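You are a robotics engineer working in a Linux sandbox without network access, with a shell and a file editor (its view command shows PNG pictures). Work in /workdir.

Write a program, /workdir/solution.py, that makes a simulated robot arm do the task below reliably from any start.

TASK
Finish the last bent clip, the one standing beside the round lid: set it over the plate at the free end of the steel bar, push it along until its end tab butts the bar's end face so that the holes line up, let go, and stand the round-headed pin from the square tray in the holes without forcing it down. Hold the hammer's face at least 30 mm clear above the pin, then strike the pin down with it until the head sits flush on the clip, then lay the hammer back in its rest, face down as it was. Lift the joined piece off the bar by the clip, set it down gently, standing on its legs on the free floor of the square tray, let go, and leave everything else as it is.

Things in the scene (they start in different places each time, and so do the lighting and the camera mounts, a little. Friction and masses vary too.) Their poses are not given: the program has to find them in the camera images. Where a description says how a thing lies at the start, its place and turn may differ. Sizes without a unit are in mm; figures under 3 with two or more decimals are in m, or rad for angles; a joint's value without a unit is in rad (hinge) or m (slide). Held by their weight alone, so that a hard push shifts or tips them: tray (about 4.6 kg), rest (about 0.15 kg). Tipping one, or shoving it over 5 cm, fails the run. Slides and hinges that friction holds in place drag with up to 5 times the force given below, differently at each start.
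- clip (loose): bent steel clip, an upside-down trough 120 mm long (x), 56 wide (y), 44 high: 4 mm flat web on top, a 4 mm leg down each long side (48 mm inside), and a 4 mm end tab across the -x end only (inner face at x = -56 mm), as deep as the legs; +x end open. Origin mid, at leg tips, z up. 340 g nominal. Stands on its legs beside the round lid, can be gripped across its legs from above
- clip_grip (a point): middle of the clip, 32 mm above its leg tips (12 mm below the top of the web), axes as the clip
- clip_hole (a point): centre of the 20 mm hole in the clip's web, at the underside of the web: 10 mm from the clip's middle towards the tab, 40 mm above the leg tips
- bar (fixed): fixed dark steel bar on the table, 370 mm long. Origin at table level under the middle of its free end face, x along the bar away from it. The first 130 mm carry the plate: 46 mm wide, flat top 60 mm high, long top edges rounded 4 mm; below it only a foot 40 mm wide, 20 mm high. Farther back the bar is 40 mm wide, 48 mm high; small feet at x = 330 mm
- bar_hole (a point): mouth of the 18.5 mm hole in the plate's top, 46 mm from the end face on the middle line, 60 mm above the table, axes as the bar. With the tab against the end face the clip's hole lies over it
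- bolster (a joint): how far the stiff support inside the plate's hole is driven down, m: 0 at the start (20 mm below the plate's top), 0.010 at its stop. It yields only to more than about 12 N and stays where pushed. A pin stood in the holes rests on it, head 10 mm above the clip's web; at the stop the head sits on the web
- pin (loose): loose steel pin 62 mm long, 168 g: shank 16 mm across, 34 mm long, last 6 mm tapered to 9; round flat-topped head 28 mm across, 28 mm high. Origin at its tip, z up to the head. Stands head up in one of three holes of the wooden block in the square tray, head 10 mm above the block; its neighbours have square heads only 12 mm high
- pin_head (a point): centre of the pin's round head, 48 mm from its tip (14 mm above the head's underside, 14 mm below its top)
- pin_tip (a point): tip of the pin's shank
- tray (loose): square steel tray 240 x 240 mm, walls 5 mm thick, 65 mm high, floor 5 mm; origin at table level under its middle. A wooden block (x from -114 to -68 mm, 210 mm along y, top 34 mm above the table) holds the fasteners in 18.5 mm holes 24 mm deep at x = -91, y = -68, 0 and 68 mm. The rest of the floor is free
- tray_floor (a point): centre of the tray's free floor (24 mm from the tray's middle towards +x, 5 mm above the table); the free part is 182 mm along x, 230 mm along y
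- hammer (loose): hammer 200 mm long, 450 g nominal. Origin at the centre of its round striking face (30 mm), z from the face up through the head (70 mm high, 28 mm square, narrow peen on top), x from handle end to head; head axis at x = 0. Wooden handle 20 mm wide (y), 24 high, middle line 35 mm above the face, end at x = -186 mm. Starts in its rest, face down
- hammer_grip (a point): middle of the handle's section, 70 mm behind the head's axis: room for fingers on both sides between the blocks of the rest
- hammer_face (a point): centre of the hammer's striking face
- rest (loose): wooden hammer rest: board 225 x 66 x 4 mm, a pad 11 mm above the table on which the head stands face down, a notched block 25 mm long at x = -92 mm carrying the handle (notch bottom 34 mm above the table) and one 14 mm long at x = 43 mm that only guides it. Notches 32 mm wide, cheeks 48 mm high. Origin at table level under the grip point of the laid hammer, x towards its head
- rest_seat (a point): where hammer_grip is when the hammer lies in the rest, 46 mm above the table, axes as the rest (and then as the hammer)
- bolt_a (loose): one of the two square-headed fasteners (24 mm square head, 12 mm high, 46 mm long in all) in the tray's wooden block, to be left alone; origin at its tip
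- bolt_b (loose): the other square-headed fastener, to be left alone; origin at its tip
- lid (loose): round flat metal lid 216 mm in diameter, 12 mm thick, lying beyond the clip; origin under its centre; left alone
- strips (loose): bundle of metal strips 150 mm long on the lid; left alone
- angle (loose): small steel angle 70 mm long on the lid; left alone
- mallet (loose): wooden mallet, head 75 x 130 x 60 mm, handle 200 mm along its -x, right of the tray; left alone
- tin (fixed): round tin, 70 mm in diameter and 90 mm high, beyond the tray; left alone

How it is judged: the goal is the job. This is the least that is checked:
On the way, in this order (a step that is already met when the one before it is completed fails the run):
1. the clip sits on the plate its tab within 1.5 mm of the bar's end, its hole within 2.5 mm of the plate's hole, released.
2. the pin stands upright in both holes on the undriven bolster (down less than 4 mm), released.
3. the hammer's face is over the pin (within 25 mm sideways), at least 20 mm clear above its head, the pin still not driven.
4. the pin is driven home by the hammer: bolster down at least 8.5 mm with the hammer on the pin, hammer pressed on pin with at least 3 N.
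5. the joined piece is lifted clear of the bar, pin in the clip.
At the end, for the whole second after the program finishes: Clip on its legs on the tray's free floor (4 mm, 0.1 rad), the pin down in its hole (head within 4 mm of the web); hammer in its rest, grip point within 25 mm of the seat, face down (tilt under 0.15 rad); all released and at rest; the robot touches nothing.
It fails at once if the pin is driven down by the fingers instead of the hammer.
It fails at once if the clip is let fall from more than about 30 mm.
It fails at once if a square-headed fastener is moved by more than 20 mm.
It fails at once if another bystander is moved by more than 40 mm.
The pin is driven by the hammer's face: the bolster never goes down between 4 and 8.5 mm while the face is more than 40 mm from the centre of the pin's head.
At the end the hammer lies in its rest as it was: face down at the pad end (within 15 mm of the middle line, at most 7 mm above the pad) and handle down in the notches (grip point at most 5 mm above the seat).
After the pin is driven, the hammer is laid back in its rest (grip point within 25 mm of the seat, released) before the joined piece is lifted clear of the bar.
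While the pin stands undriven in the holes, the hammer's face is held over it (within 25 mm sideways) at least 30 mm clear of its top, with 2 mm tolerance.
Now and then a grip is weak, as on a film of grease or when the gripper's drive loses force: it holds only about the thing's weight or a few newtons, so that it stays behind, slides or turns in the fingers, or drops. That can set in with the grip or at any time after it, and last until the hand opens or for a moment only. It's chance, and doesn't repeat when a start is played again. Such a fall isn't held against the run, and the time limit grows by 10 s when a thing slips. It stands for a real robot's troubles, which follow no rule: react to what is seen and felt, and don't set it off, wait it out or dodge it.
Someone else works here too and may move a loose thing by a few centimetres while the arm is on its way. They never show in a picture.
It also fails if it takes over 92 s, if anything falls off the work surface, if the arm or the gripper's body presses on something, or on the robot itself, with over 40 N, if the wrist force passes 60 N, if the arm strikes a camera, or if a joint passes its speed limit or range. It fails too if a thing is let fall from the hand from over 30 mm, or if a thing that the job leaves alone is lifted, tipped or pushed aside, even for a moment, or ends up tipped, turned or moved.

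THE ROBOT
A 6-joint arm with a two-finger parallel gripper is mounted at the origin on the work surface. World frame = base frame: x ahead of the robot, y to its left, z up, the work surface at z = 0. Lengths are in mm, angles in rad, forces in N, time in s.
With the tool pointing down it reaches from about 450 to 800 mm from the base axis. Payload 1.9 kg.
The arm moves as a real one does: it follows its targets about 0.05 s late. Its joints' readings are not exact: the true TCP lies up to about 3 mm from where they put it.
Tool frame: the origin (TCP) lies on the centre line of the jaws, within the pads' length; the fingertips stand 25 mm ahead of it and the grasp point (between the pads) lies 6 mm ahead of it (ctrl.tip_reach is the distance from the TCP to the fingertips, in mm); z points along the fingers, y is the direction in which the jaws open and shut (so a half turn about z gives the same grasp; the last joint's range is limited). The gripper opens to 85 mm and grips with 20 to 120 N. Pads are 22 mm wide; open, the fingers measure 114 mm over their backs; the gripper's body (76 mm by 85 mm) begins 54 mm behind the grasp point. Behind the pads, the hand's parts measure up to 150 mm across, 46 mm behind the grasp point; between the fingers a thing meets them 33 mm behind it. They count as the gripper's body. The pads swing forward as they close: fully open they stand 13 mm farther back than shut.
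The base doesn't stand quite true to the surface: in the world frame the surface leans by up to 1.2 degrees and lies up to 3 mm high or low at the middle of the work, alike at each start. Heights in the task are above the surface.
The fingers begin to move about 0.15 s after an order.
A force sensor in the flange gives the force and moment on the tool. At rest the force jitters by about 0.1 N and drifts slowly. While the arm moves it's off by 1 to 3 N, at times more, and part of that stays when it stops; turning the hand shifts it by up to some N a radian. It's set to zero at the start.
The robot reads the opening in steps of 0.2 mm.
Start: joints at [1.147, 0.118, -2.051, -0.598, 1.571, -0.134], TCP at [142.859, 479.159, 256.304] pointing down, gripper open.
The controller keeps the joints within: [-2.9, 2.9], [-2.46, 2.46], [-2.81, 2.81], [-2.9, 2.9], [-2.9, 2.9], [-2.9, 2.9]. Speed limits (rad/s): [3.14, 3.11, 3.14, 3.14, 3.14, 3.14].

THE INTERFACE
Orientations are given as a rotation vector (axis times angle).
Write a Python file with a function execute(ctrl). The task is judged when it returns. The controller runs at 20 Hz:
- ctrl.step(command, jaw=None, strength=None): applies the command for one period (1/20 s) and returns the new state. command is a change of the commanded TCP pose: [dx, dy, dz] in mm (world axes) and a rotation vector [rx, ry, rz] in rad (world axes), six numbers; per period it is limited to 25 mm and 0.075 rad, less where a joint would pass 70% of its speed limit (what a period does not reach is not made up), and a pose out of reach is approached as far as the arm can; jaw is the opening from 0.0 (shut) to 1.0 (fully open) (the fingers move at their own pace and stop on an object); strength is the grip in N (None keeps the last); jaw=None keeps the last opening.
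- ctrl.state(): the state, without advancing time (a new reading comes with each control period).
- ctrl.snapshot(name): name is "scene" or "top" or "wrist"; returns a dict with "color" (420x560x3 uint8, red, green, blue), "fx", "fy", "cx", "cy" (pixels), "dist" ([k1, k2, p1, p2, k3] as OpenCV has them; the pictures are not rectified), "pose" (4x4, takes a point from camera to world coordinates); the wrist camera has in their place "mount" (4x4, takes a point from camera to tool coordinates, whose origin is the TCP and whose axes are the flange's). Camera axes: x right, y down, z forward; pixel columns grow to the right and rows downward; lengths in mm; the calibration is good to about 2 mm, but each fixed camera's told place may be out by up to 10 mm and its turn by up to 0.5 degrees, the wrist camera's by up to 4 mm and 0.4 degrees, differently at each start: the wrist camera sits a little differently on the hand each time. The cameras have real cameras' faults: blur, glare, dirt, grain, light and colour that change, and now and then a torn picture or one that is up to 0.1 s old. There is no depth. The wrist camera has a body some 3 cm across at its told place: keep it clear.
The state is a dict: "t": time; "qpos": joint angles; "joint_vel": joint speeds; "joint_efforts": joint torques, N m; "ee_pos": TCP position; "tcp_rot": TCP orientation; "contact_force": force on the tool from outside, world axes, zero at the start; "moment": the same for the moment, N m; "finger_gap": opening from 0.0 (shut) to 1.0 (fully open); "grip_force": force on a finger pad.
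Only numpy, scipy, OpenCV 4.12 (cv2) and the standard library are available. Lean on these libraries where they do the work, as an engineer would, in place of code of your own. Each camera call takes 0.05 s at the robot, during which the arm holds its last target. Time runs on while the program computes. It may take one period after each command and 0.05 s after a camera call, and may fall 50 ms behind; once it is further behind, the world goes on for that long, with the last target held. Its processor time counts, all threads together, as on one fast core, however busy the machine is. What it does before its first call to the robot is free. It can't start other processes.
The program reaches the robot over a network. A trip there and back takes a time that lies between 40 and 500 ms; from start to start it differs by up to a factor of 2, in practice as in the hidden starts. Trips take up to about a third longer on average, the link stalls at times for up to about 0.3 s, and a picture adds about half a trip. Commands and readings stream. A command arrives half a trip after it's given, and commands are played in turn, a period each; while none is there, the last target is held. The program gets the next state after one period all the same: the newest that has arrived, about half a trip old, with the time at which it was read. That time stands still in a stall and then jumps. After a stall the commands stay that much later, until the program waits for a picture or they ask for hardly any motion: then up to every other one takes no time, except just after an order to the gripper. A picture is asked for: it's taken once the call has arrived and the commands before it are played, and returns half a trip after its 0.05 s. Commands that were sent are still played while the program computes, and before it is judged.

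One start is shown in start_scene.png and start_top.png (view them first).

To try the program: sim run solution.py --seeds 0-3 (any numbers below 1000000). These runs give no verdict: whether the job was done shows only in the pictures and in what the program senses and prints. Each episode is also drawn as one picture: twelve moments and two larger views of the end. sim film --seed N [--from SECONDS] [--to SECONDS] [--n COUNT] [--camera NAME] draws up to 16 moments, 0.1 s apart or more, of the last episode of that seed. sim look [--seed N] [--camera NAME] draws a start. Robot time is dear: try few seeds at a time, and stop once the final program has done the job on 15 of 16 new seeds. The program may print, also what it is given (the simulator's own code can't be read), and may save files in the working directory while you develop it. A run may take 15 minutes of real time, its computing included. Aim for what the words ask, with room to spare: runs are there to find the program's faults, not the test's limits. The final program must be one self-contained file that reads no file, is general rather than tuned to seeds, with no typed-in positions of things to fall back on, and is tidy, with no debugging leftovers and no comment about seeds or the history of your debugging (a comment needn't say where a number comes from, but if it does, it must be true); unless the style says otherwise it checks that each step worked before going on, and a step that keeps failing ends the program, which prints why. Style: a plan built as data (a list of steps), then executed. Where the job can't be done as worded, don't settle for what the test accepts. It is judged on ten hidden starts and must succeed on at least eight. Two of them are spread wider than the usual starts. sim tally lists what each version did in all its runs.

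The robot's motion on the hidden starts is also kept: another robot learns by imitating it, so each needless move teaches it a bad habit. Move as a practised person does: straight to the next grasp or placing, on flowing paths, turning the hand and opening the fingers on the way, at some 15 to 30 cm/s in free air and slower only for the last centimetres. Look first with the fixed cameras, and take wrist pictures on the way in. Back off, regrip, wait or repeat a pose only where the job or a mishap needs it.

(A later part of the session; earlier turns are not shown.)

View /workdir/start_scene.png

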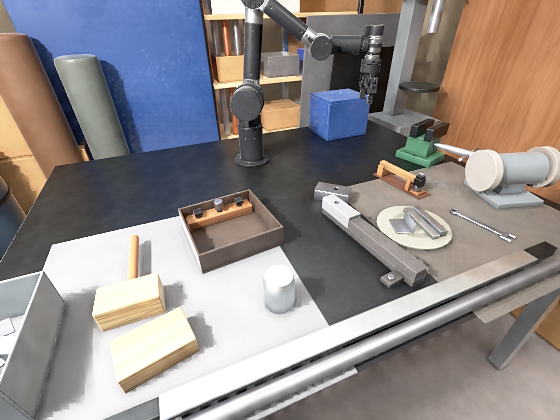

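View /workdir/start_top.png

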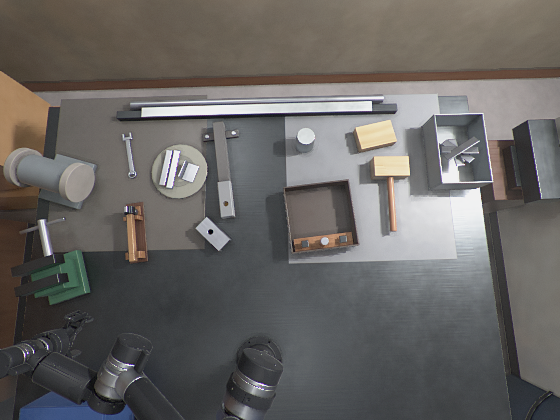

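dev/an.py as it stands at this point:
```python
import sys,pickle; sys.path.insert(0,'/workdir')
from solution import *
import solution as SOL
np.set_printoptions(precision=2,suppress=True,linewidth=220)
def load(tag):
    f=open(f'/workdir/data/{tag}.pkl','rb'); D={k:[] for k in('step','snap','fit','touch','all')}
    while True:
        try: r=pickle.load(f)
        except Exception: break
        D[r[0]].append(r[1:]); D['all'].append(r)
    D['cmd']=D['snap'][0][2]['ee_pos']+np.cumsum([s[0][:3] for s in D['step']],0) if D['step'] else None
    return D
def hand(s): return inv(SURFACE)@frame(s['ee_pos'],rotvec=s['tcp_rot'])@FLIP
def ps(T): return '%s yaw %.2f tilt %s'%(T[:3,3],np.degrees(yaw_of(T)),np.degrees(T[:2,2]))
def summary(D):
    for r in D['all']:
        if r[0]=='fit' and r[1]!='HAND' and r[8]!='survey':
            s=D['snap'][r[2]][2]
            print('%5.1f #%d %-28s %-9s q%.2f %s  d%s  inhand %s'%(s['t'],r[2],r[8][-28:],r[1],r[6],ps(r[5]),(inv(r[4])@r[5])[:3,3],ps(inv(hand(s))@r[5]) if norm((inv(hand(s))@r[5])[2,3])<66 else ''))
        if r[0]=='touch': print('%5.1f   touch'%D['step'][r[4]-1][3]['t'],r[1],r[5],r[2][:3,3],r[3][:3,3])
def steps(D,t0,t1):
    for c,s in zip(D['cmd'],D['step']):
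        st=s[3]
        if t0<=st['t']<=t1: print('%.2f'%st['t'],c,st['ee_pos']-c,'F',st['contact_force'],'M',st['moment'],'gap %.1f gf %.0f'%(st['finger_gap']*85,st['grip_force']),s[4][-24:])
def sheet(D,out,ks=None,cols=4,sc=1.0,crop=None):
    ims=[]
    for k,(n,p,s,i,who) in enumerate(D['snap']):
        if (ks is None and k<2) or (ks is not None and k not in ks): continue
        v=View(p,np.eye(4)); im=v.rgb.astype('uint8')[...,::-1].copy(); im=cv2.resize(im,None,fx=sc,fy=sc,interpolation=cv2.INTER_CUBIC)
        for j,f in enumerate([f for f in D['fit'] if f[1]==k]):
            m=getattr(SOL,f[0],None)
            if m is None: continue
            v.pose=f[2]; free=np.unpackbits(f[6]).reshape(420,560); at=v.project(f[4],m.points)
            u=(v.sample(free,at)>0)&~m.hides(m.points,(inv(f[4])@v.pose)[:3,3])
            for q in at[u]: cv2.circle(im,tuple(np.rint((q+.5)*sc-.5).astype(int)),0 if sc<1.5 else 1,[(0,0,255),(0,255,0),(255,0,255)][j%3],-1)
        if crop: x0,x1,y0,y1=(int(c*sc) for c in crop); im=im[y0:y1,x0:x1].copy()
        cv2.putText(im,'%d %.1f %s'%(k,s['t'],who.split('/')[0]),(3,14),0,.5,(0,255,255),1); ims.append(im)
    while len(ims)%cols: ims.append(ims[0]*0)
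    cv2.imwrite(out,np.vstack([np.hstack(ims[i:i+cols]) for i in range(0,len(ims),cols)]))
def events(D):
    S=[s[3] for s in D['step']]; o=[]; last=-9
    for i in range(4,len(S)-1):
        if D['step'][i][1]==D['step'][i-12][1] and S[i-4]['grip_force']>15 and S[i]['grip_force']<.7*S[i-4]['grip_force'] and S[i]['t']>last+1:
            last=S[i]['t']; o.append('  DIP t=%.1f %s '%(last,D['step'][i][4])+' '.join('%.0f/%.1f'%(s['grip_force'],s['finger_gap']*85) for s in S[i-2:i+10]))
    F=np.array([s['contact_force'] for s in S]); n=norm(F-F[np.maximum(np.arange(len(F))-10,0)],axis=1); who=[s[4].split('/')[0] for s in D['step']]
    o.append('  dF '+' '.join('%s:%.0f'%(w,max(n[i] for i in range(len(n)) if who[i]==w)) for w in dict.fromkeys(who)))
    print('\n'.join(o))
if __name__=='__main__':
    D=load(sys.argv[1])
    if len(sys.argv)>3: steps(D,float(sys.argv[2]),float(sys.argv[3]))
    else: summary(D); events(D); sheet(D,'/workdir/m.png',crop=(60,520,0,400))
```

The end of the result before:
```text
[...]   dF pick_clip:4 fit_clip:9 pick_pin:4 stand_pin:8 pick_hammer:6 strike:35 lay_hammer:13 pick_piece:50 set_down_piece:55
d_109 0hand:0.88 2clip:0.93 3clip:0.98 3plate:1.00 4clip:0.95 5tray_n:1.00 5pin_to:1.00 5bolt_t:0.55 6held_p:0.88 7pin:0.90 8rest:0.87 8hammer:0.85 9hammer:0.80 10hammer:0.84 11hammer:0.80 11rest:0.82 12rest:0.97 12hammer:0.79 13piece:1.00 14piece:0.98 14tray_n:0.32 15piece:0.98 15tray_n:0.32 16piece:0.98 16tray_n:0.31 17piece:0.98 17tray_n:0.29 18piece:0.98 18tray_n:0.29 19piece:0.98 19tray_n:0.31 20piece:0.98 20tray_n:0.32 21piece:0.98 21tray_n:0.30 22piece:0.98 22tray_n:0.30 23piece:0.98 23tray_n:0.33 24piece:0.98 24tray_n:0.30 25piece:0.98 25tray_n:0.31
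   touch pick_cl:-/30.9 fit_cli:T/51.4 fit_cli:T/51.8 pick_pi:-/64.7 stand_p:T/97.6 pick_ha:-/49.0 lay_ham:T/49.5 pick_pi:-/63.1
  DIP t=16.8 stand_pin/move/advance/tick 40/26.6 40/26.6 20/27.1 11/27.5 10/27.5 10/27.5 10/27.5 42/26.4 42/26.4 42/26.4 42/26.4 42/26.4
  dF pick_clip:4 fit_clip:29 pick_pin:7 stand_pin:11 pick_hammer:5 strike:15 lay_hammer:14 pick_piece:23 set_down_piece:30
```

```bash
cd /workdir && python3 dev/an.py d_107 | cut -c1-170 | tail -24; python3 dev/an.py d_109 | cut -c1-170 | grep -e TRAY | head -3; python3 dev/an.py d_108 | cut -c1-200 | grep -e fit_clip -e piece; python3 -c "
import sys; sys.path.insert(0,'dev')
from an import *
sheet(load('d_107'),'m1.png',ks=[5,14,15],cols=3,sc=1.2);sheet(load('d_109'),'m2.png',ks=[1,5,14],cols=3,sc=1.2)
cv2.imwrite('m.png',np.vstack([cv2.imread('m1.png'),cv2.imread('m2.png')]))"
```

View /workdir/m.png

```text
 49.7 #15 set_down_piece/see           PIECE     q1.00 [ 526.39 -284.03    6.43] yaw -2.71 tilt [-0.44 -0.1 ]  d[ 1.06 -0.74  3.2 ]  inhand 
 49.7 #15 set_down_piece/see           PIN       q0.76 [ 517.94 -283.09   14.76] yaw -2.71 tilt [-0.44 -0.1 ]  d[ 1.58  0.56 -1.61]  inhand 
 50.4 #16 pick_piece/find_clip/see     PIECE     q1.00 [ 526.27 -284.05    6.55] yaw -2.74 tilt [-0.47 -0.1 ]  d[-0.12 -0.02  0.12]  inhand 
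 51.6   touch False pick_piece/take [ 519.6  -284.15   48.79] [ 519.93 -283.84   48.5 ]
 53.8 #17 _down_piece/see_held_and/see PIECE     q1.00 [ 525.2  -282.79   86.2 ] yaw -2.83 tilt [-0.31  0.01]  d[ 0.01 -0.14 -1.51]  inhand [  5.89  -0.14 -44.21] yaw -0.
 53.8 #17 _down_piece/see_held_and/see TRAY_NEAR q0.95 [ 501.4  -281.38   -1.8 ] yaw -2.78 tilt [-0.03  0.03]  d[-0.04 -1.81 -0.02]  inhand 
 55.5   touch True set_down_piece/lower [ 520.16 -282.18   49.25] [ 519.66 -282.11   49.2 ]
 57.0 #18 set_down_piece/see           PIECE     q1.00 [ 526.8  -283.01    6.37] yaw -2.73 tilt [-0.49 -0.06]  d[ 1.46 -0.39  3.15]  inhand 
 57.0 #18 set_down_piece/see           PIN       q0.70 [ 518.29 -281.57   15.11] yaw -2.73 tilt [-0.49 -0.06]  d[ 1.5   1.05 -1.19]  inhand 
 57.8 #19 pick_piece/find_clip/see     PIECE     q1.00 [ 526.46 -283.2     6.64] yaw -2.70 tilt [-0.51 -0.06]  d[-0.33 -0.21  0.27]  inhand 
 58.9   touch False pick_piece/take [ 519.18 -282.63   53.66] [ 520.09 -282.96   48.58]
 61.2 #20 _down_piece/see_held_and/see PIECE     q1.00 [ 525.46 -282.24   86.29] yaw -2.79 tilt [-0.19 -0.01]  d[ 0.21 -0.18 -1.52]  inhand [  6.14  -0.18 -43.93] yaw -0.
 61.2 #20 _down_piece/see_held_and/see TRAY_NEAR q0.96 [ 501.42 -281.38   -1.84] yaw -2.77 tilt [-0.04  0.03]  d[ 0.03  0.01 -0.04]  inhand 
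 63.0   touch True set_down_piece/lower [ 519.84 -282.07   48.99] [ 519.3  -282.04   48.92]
 64.5 #21 set_down_piece/see           PIECE     q1.00 [ 526.79 -282.94    6.35] yaw -2.81 tilt [-0.54 -0.07]  d[ 1.42 -0.34  3.17]  inhand 
 64.5 #21 set_down_piece/see           PIN       q0.59 [ 518.32 -280.99   15.09] yaw -2.81 tilt [-0.54 -0.07]  d[ 1.53  1.55 -1.18]  inhand 
 65.2 #22 pick_piece/find_clip/see     PIECE     q1.00 [ 526.57 -283.17    6.65] yaw -2.81 tilt [-0.56 -0.07]  d[-0.2  -0.24  0.3 ]  inhand 
 66.4   touch False pick_piece/take [ 519.23 -282.68   48.31] [ 520.17 -282.93   48.59]
 68.4 #23 _down_piece/see_held_and/see PIECE     q1.00 [ 525.73 -282.45   86.46] yaw -2.77 tilt [-0.33  0.03]  d[ 0.17 -0.17 -1.61]  inhand [  6.59  -0.17 -43.73] yaw -0.
 68.4 #23 _down_piece/see_held_and/see TRAY_NEAR q0.96 [ 501.43 -281.41   -1.8 ] yaw -2.75 tilt [-0.05  0.04]  d[ 0.01 -0.03  0.03]  inhand 
 70.2   touch True set_down_piece/lower [ 519.43 -282.1    48.75] [ 518.93 -282.05   48.68]
 71.6 #24 set_down_piece/see           PIECE     q1.00 [ 526.85 -283.04    6.52] yaw -2.78 tilt [-0.47 -0.05]  d[ 1.47 -0.41  3.29]  inhand 
 71.6 #24 set_down_piece/see           PIN       q0.66 [ 518.09 -281.53   15.42] yaw -2.78 tilt [-0.47 -0.05]  d[ 1.25  1.09 -1.03]  inhand 
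  dF pick_clip:5 fit_clip:23 pick_pin:8 stand_pin:13 pick_hammer:4 strike:12 lay_hammer:16 pick_piece:15 set_down_piece:19
 14.9 #5 pick_pin/see                 TRAY_NEAR q1.00 [ 571.62 -269.78   -0.7 ] yaw 0.47 tilt [-0.04  0.06]  d[-1.04 -0.17 -0.7 ]  inhand 
 46.4 #14 _down_piece/see_held_and/see TRAY_NEAR q0.32 [ 582.86 -268.22   -0.54] yaw -2.79 tilt [-0.05  0.06]  d[ 1.32 -0.95  0.16]  inhand 
 46.4 #14 _down_piece/see_held_and/see TRAY_NEAR q0.28 [ 577.37 -266.82   -0.77] yaw -3.62 tilt [-0.04  0.06]  d[ 0.75  0.11 -0.07]  inhand 
  6.7 #3 fit_clip/see_held_and/see    CLIP      q0.95 [482.88 126.53  80.08] yaw -2.91 tilt [-0.89  0.04]  d[ 0.54  0.11 -1.36]  inhand [  4.2    0.11 -31.79] yaw -0.06 tilt [-0.72  0.02]
  6.7 #3 fit_clip/see_held_and/see    PLATE     q0.95 [430.06  73.56  -0.67] yaw -2.13 tilt [ 0.03 -0.01]  d[ 2.19  1.01 -0.67]  inhand 
  9.1   touch True fit_clip/lower [475.42  71.97  51.59] [475.25  71.75  51.65]
 10.9   touch False fit_clip [486.21  72.06  53.39] [485.74  71.36  52.14]
 12.2 #4 fit_clip/see                 CLIP      q1.00 [486.98  72.08  20.43] yaw -2.28 tilt [-0.66 -0.16]  d[0.93 0.64 1.12]  inhand 
 39.3 #13 pick_piece/find_clip/see     PIECE     q1.00 [486.98  72.19  20.65] yaw -2.20 tilt [-0.68 -0.17]  d[-0.01  0.11  0.22]  inhand 
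 40.5   touch False pick_piece/take [480.49  72.11  63.45] [480.49  72.3   62.58]
 44.0 #14 _down_piece/see_held_and/see PIECE     q0.96 [ 625.11 -308.78   83.85] yaw 0.96 tilt [ 0.16 -0.09]  d[-0.16  0.03 -5.3 ]  inhand [  5.69   0.03 -48.18] yaw -0.03 tilt [0.29 0.01]
 44.0 #14 _down_piece/see_held_and/see TRAY_NEAR q0.84 [ 600.27 -311.13   -1.73] yaw 0.91 tilt [ 0.02 -0.03]  d[-0.87 -0.49 -0.96]  inhand 
 44.0 #14 _down_piece/see_held_and/see TRAY_NEAR q0.87 [ 595.17 -311.19   -1.72] yaw 0.87 tilt [ 0.02 -0.03]  d[-0.97 -0.46 -0.95]  inhand 
 44.0 #14 _down_piece/see_held_and/see TRAY_NEAR q0.61 [ 605.58 -311.03   -1.74] yaw 0.89 tilt [ 0.02 -0.03]  d[-0.56 -0.48 -0.97]  inhand 
 44.0 #14 _down_piece/see_held_and/see TRAY_NEAR q0.60 [ 600.37 -316.32   -1.7 ] yaw 0.89 tilt [ 0.01 -0.03]  d[-0.86 -0.68 -0.93]  inhand 
 44.0 #14 _down_piece/see_held_and/see TRAY_NEAR q0.60 [ 600.18 -305.94   -1.69] yaw 0.92 tilt [ 0.02 -0.03]  d[-0.87 -0.29 -0.92]  inhand 
 46.0   touch True set_down_piece/lower [ 613.65 -311.39   52.88] [ 613.26 -310.98   52.78]
 47.5 #15 set_down_piece/see           PIECE     q1.00 [ 620.27 -311.31    5.  ] yaw 0.82 tilt [-0.41 -0.17]  d[ 1.09 -0.5   1.72]  inhand 
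 47.5 #15 set_down_piece/see           PIN       q0.78 [ 611.41 -312.82   13.41] yaw 0.82 tilt [-0.41 -0.17]  d[ 1.18 -1.35 -1.52]  inhand 
  dF pick_clip:4 fit_clip:9 pick_pin:4 stand_pin:8 pick_hammer:6 strike:35 lay_hammer:13 pick_piece:50 set_down_piece:55
```

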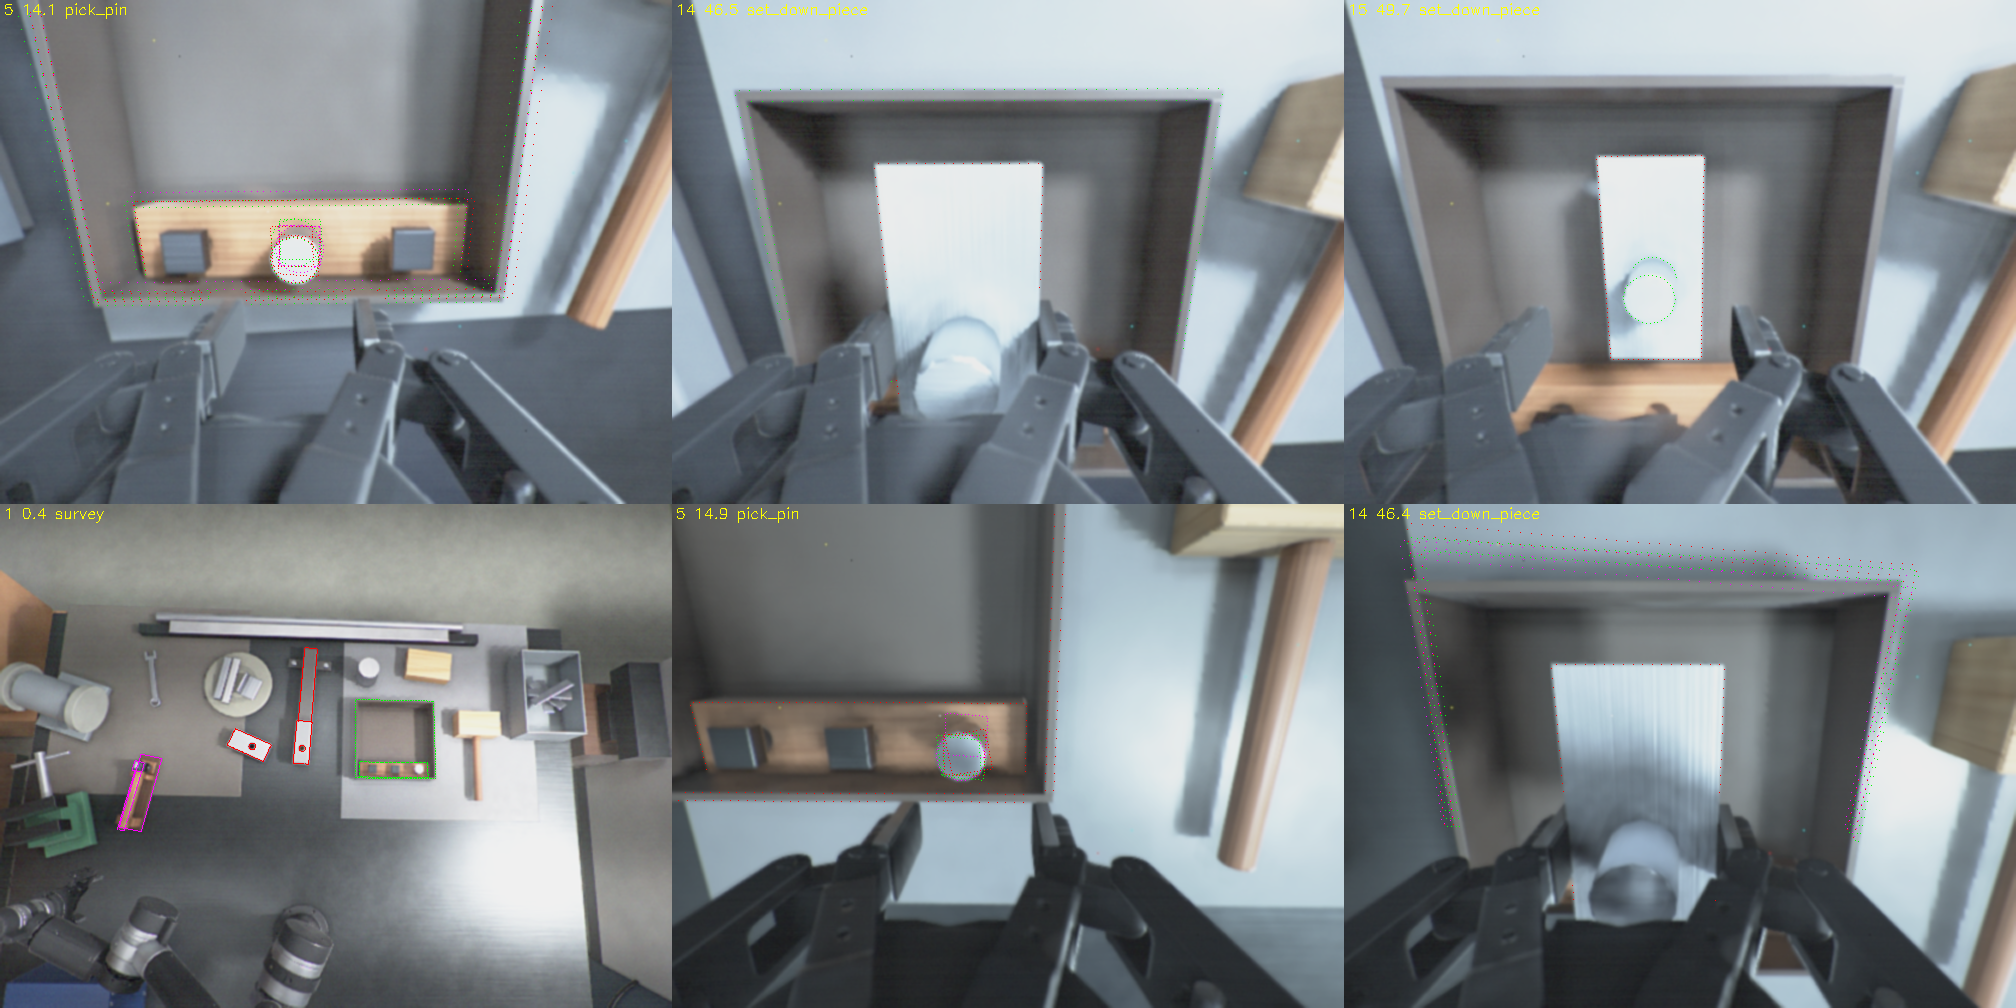

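```bash
cd /workdir && python3 -c "
import sys; sys.path.insert(0,'dev')
from an import *
for t in 'd_108 c_100 b_10 c_101 d_109 d_106'.split():
    D=load(t); print(t); S=[s for s in D['step'] if s[4].startswith('pick_piece')][-6:]+[s for s in D['step'] if s[4].startswith('set_down')][:3]
    P=[f for f in D['fit'] if f[0]=='PIECE'][0][4]
    for s in S: st=s[3]; print('  %.2f'%st['t'],offset(hand(st),P),st['contact_force'],st['moment'],'gap %.1f gf %.0f'%(st['finger_gap']*85,st['grip_force']))
"; python3 dev/an.py d_108 9 11 | cut -c1-130 | sed -n '1~2p'
```

```text
d_108
  40.74 [-5.88 -0.07 42.98] [ 1.41 -2.62 -0.15] [-0.07 -0.02  0.02] gap 75.4 gf 0
  40.78 [-5.89 -0.06 42.97] [ 1.69 -2.58  0.07] [-0.05 -0.01  0.02] gap 70.3 gf 0
  40.85 [-5.97 -0.08 42.78] [ 1.31 -2.55 -0.29] [-0.07 -0.    0.01] gap 61.0 gf 0
  40.89 [-5.91 -0.08 42.83] [-21.59  -2.18  44.14] [-0.09  4.22  0.08] gap 55.1 gf 37
  40.94 [-5.95 -0.09 42.87] [-18.54  -3.39  21.99] [-0.23  3.54 -0.02] gap 55.0 gf 42
  40.99 [-5.94 -0.07 42.87] [-18.35  -3.8   23.35] [-0.28  3.49 -0.03] gap 55.0 gf 42
  41.05 [-5.94 -0.08 42.86] [-18.42  -3.57  23.46] [-0.28  3.5  -0.02] gap 55.0 gf 42
  41.09 [-5.95 -0.08 42.87] [-18.68  -3.69  23.08] [-0.27  3.5  -0.03] gap 55.0 gf 42
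  41.14 [-5.96 -0.07 42.87] [-18.52  -3.61  23.48] [-0.27  3.51 -0.03] gap 55.0 gf 42
c_100
  42.90 [-5.61 -0.01 43.08] [-4.3   2.66  0.03] [ 0.02  0.06 -0.04] gap 75.4 gf 0
  42.96 [-5.61 -0.01 43.09] [-4.18  2.55  0.03] [ 0.02  0.06 -0.04] gap 68.0 gf 0
  43.01 [-5.6  -0.01 43.09] [-4.33  2.43  0.21] [ 0.01  0.06 -0.05] gap 61.0 gf 0
  43.05 [-5.46  0.07 43.28] [-19.1    2.85  36.14] [ 0.33  2.54 -0.04] gap 55.1 gf 37
  43.11 [-5.43  0.13 43.37] [-7.62  1.8   8.17] [-0.08  0.64  0.17] gap 55.0 gf 46
  43.16 [-5.43  0.11 43.37] [-7.19  2.02  7.23] [-0.09  0.63  0.18] gap 55.0 gf 46
  43.21 [-5.43  0.12 43.38] [-7.31  2.05  7.73] [-0.1   0.61  0.18] gap 55.0 gf 46
  43.25 [-5.43  0.13 43.39] [-7.16  1.8   7.62] [-0.09  0.62  0.16] gap 55.0 gf 46
  43.31 [-5.44  0.13 43.38] [-7.22  2.02  8.04] [-0.1   0.62  0.18] gap 55.0 gf 46
b_10
  52.50 [-5.8   0.21 42.4 ] [2.99 1.77 0.08] [-0.05  0.07  0.03] gap 74.5 gf 0
  52.55 [-5.79  0.23 42.41] [3.07 1.67 0.1 ] [-0.05  0.09  0.03] gap 68.0 gf 0
  52.59 [-5.83  0.23 42.39] [3.24 1.52 0.39] [-0.04  0.07  0.04] gap 62.0 gf 0
  52.64 [-5.82  0.17 42.49] [-10.07   3.76  33.04] [-0.21  2.28  0.  ] gap 55.1 gf 37
  52.70 [-5.78  0.16 42.57] [-1.96  3.01 10.99] [-0.01  1.06  0.06] gap 55.0 gf 48
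  52.74 [-5.79  0.15 42.55] [-1.46  2.54 10.12] [-0.03  1.04  0.06] gap 55.0 gf 48
  52.80 [-5.77  0.17 42.57] [-1.65  3.1  10.15] [-0.02  1.02  0.05] gap 55.0 gf 48
  52.84 [-5.78  0.17 42.56] [-1.79  2.87  9.78] [-0.02  1.02  0.05] gap 55.0 gf 48
  52.89 [-5.78  0.18 42.56] [-1.71  2.67 10.06] [-0.03  1.03  0.06] gap 55.0 gf 48
c_101
  39.70 [-5.86  0.05 42.35] [ 6.38 -1.01 -0.52] [0.01 0.13 0.06] gap 73.6 gf 0
  39.75 [-5.9   0.05 42.32] [ 5.86 -0.95 -0.15] [0.03 0.13 0.05] gap 66.8 gf 0
  39.80 [-5.91  0.06 42.3 ] [ 6.2  -1.4  -0.02] [0.01 0.13 0.05] gap 59.7 gf 0
  39.85 [-5.76  0.13 42.53] [-7.12 -2.57 24.  ] [-0.11  2.5  -0.02] gap 55.0 gf 48
  39.90 [-5.78  0.14 42.57] [-0.43 -2.99 10.32] [-0.18  1.28 -0.06] gap 55.0 gf 46
  39.93 [-5.76  0.12 42.59] [-1.09 -2.63 10.38] [-0.18  1.42 -0.07] gap 55.0 gf 46
  40.00 [-5.78  0.13 42.58] [-0.86 -2.89 10.08] [-0.16  1.41 -0.05] gap 55.0 gf 46
  40.04 [-5.79  0.13 42.57] [-1.19 -2.32 10.24] [-0.16  1.41 -0.08] gap 55.0 gf 46
  40.10 [-5.76  0.13 42.59] [-0.95 -2.33 10.22] [-0.17  1.41 -0.06] gap 55.0 gf 46
d_109
  43.54 [-5.93  0.04 42.2 ] [1.51 1.91 0.02] [ 0.01 -0.01 -0.02] gap 74.5 gf 0
  43.59 [-5.96  0.03 42.18] [1.33 1.73 0.27] [-0.    0.01 -0.02] gap 68.0 gf 0
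  43.65 [-6.02  0.03 42.14] [1.31 1.89 0.02] [ 0.01  0.   -0.01] gap 59.7 gf 0
  43.70 [-5.79  0.11 42.41] [-8.64  3.96 21.15] [0.55 1.73 0.1 ] gap 55.0 gf 48
  43.74 [-5.83  0.14 42.43] [-2.23  3.58  9.15] [0.42 0.69 0.1 ] gap 55.0 gf 47
  43.80 [-5.83  0.11 42.44] [-2.36  3.57  8.64] [0.39 0.68 0.1 ] gap 55.0 gf 47
  43.85 [-5.83  0.12 42.43] [-1.98  3.26  8.53] [0.4  0.69 0.11] gap 55.0 gf 47
  43.89 [-5.81  0.13 42.45] [-1.96  3.47  8.58] [0.39 0.69 0.1 ] gap 55.0 gf 47
  43.95 [-5.83  0.13 42.44] [-2.    3.55  8.7 ] [0.38 0.67 0.09] gap 55.0 gf 47
d_106
  40.97 [-5.93 -0.38 42.18] [ 4.13 -3.08  1.01] [-0.06 -0.03  0.09] gap 75.9 gf 0
  40.97 [-5.93 -0.38 42.18] [ 4.13 -3.08  1.01] [-0.06 -0.03  0.09] gap 75.9 gf 0
  40.97 [-5.93 -0.38 42.18] [ 4.13 -3.08  1.01] [-0.06 -0.03  0.09] gap 75.9 gf 0
  41.24 [-5.89 -0.31 42.39] [ 0.77 -2.63  7.67] [0.06 0.64 0.22] gap 55.0 gf 45
  41.29 [-5.89 -0.32 42.38] [ 0.68 -2.68  8.12] [0.06 0.65 0.23] gap 55.0 gf 45
  41.33 [-5.9  -0.32 42.38] [ 1.16 -2.54  8.04] [0.06 0.64 0.23] gap 55.0 gf 45
  41.39 [-5.9  -0.31 42.38] [ 0.93 -2.52  7.69] [0.05 0.64 0.21] gap 55.0 gf 45
  41.42 [-5.9  -0.31 42.39] [ 0.44 -2.59  8.04] [0.06 0.64 0.23] gap 55.0 gf 45
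  41.48 [-5.91 -0.32 42.38] [ 0.55 -2.48  7.86] [0.06 0.64 0.21] gap 55.0 gf 45
9.05 [475.    71.56  52.78] [0.09 0.19 1.88] F [ 0.34 -3.4   4.07] M [-0.25  0.26 -0.  ] gap 55.3 gf 44 lower/touch/advance/tick
9.15 [475.02  71.55  54.59] [ 0.15  0.2  -0.33] F [ 1.85 -3.23  4.18] M [-0.25 -0.05 -0.01] gap 55.3 gf 44 _clip/touch/advance/tic
9.26 [475.37  71.53  54.7 ] [-0.34  0.23 -0.87] F [ 1.88 -2.81 -3.03] M [-0.11 -0.1   0.02] gap 55.3 gf 45 _clip/touch/advance/tic
9.35 [476.37  71.5   54.87] [-1.68  0.26 -1.04] F [ 2.46 -2.76  0.59] M [-0.15 -0.25  0.03] gap 55.3 gf 45 _clip/touch/advance/tic
9.45 [477.85  71.44  55.02] [-2.82  0.33 -1.22] F [ 0.91 -3.   -0.68] M [-0.12  0.06  0.01] gap 55.3 gf 45 _clip/touch/advance/tic
9.55 [479.27  71.39  55.09] [-2.97  0.38 -1.14] F [ 1.81 -2.81 -4.05] M [-0.06 -0.05  0.03] gap 55.3 gf 44 _clip/touch/advance/tic
9.57 [480.21  71.35  55.09] [-3.58  0.43 -1.04] F [ 1.65 -2.74 -4.35] M [-0.06 -0.05  0.02] gap 55.3 gf 44 _clip/touch/advance/tic
9.75 [480.82  71.33  55.1 ] [-1.51  0.48  0.09] F [ 0.97 -2.47 -4.67] M [-0.05 -0.05  0.02] gap 55.3 gf 44 _clip/touch/advance/tic
9.86 [481.36  71.31  55.1 ] [-1.42  0.5   0.17] F [ 1.76 -2.55 -5.11] M [-0.06 -0.05  0.03] gap 55.3 gf 44 _clip/touch/advance/tic
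9.95 [481.91  71.29  55.1 ] [-1.12  0.52  0.45] F [ 2.35 -2.8  -4.43] M [-0.06 -0.07  0.02] gap 55.3 gf 44 _clip/touch/advance/tic
10.05 [482.46  71.27  55.1 ] [-1.07  0.55  0.59] F [ 2.73 -2.78 -4.51] M [-0.07 -0.06  0.02] gap 55.3 gf 44 _clip/touch/advance/ti
10.15 [483.01  71.25  55.1 ] [-0.99  0.58  0.75] F [ 2.87 -3.08 -4.09] M [-0.07 -0.07  0.03] gap 55.3 gf 44 _clip/touch/advance/ti
10.25 [483.56  71.23  55.11] [-1.17  0.6   0.72] F [ 0.13 -3.45 -3.94] M [-0.11  0.34 -0.02] gap 55.3 gf 44 _clip/touch/advance/ti
10.35 [484.11  71.21  55.11] [-1.24  0.62  0.81] F [-0.3  -3.6  -3.58] M [-0.12  0.42  0.02] gap 55.3 gf 43 _clip/touch/advance/ti
10.45 [484.65  71.19  55.11] [-1.03  0.64  1.05] F [-0.31 -3.8  -3.58] M [-0.17  0.46 -0.01] gap 55.3 gf 43 _clip/touch/advance/ti
10.54 [485.1   71.17  55.11] [-0.83  0.66  1.25] F [-1.43 -3.67 -3.55] M [-0.2   0.52 -0.04] gap 55.3 gf 43 _clip/touch/advance/ti
10.65 [485.37  71.16  55.12] [-0.4   0.68  1.46] F [-1.44 -3.98 -3.31] M [-0.24  0.53 -0.07] gap 55.3 gf 43 _clip/touch/advance/ti
10.75 [485.47  71.16  55.12] [0.08 0.68 1.63] F [-1.48 -3.75 -3.04] M [-0.29  0.54 -0.07] gap 55.3 gf 43 _clip/touch/advance/tick
10.85 [485.48  71.16  55.12] [0.36 0.66 1.38] F [-0.65 -4.09 -3.32] M [-0.33  0.35 -0.1 ] gap 55.1 gf 43 _clip/touch/advance/tick
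10.94 [485.48  71.16  55.12] [0.51 0.67 1.18] F [-1.2  -4.44  0.02] M [-0.41  0.57 -0.08] gap 55.1 gf 43 clip/let_go/release/tick
```

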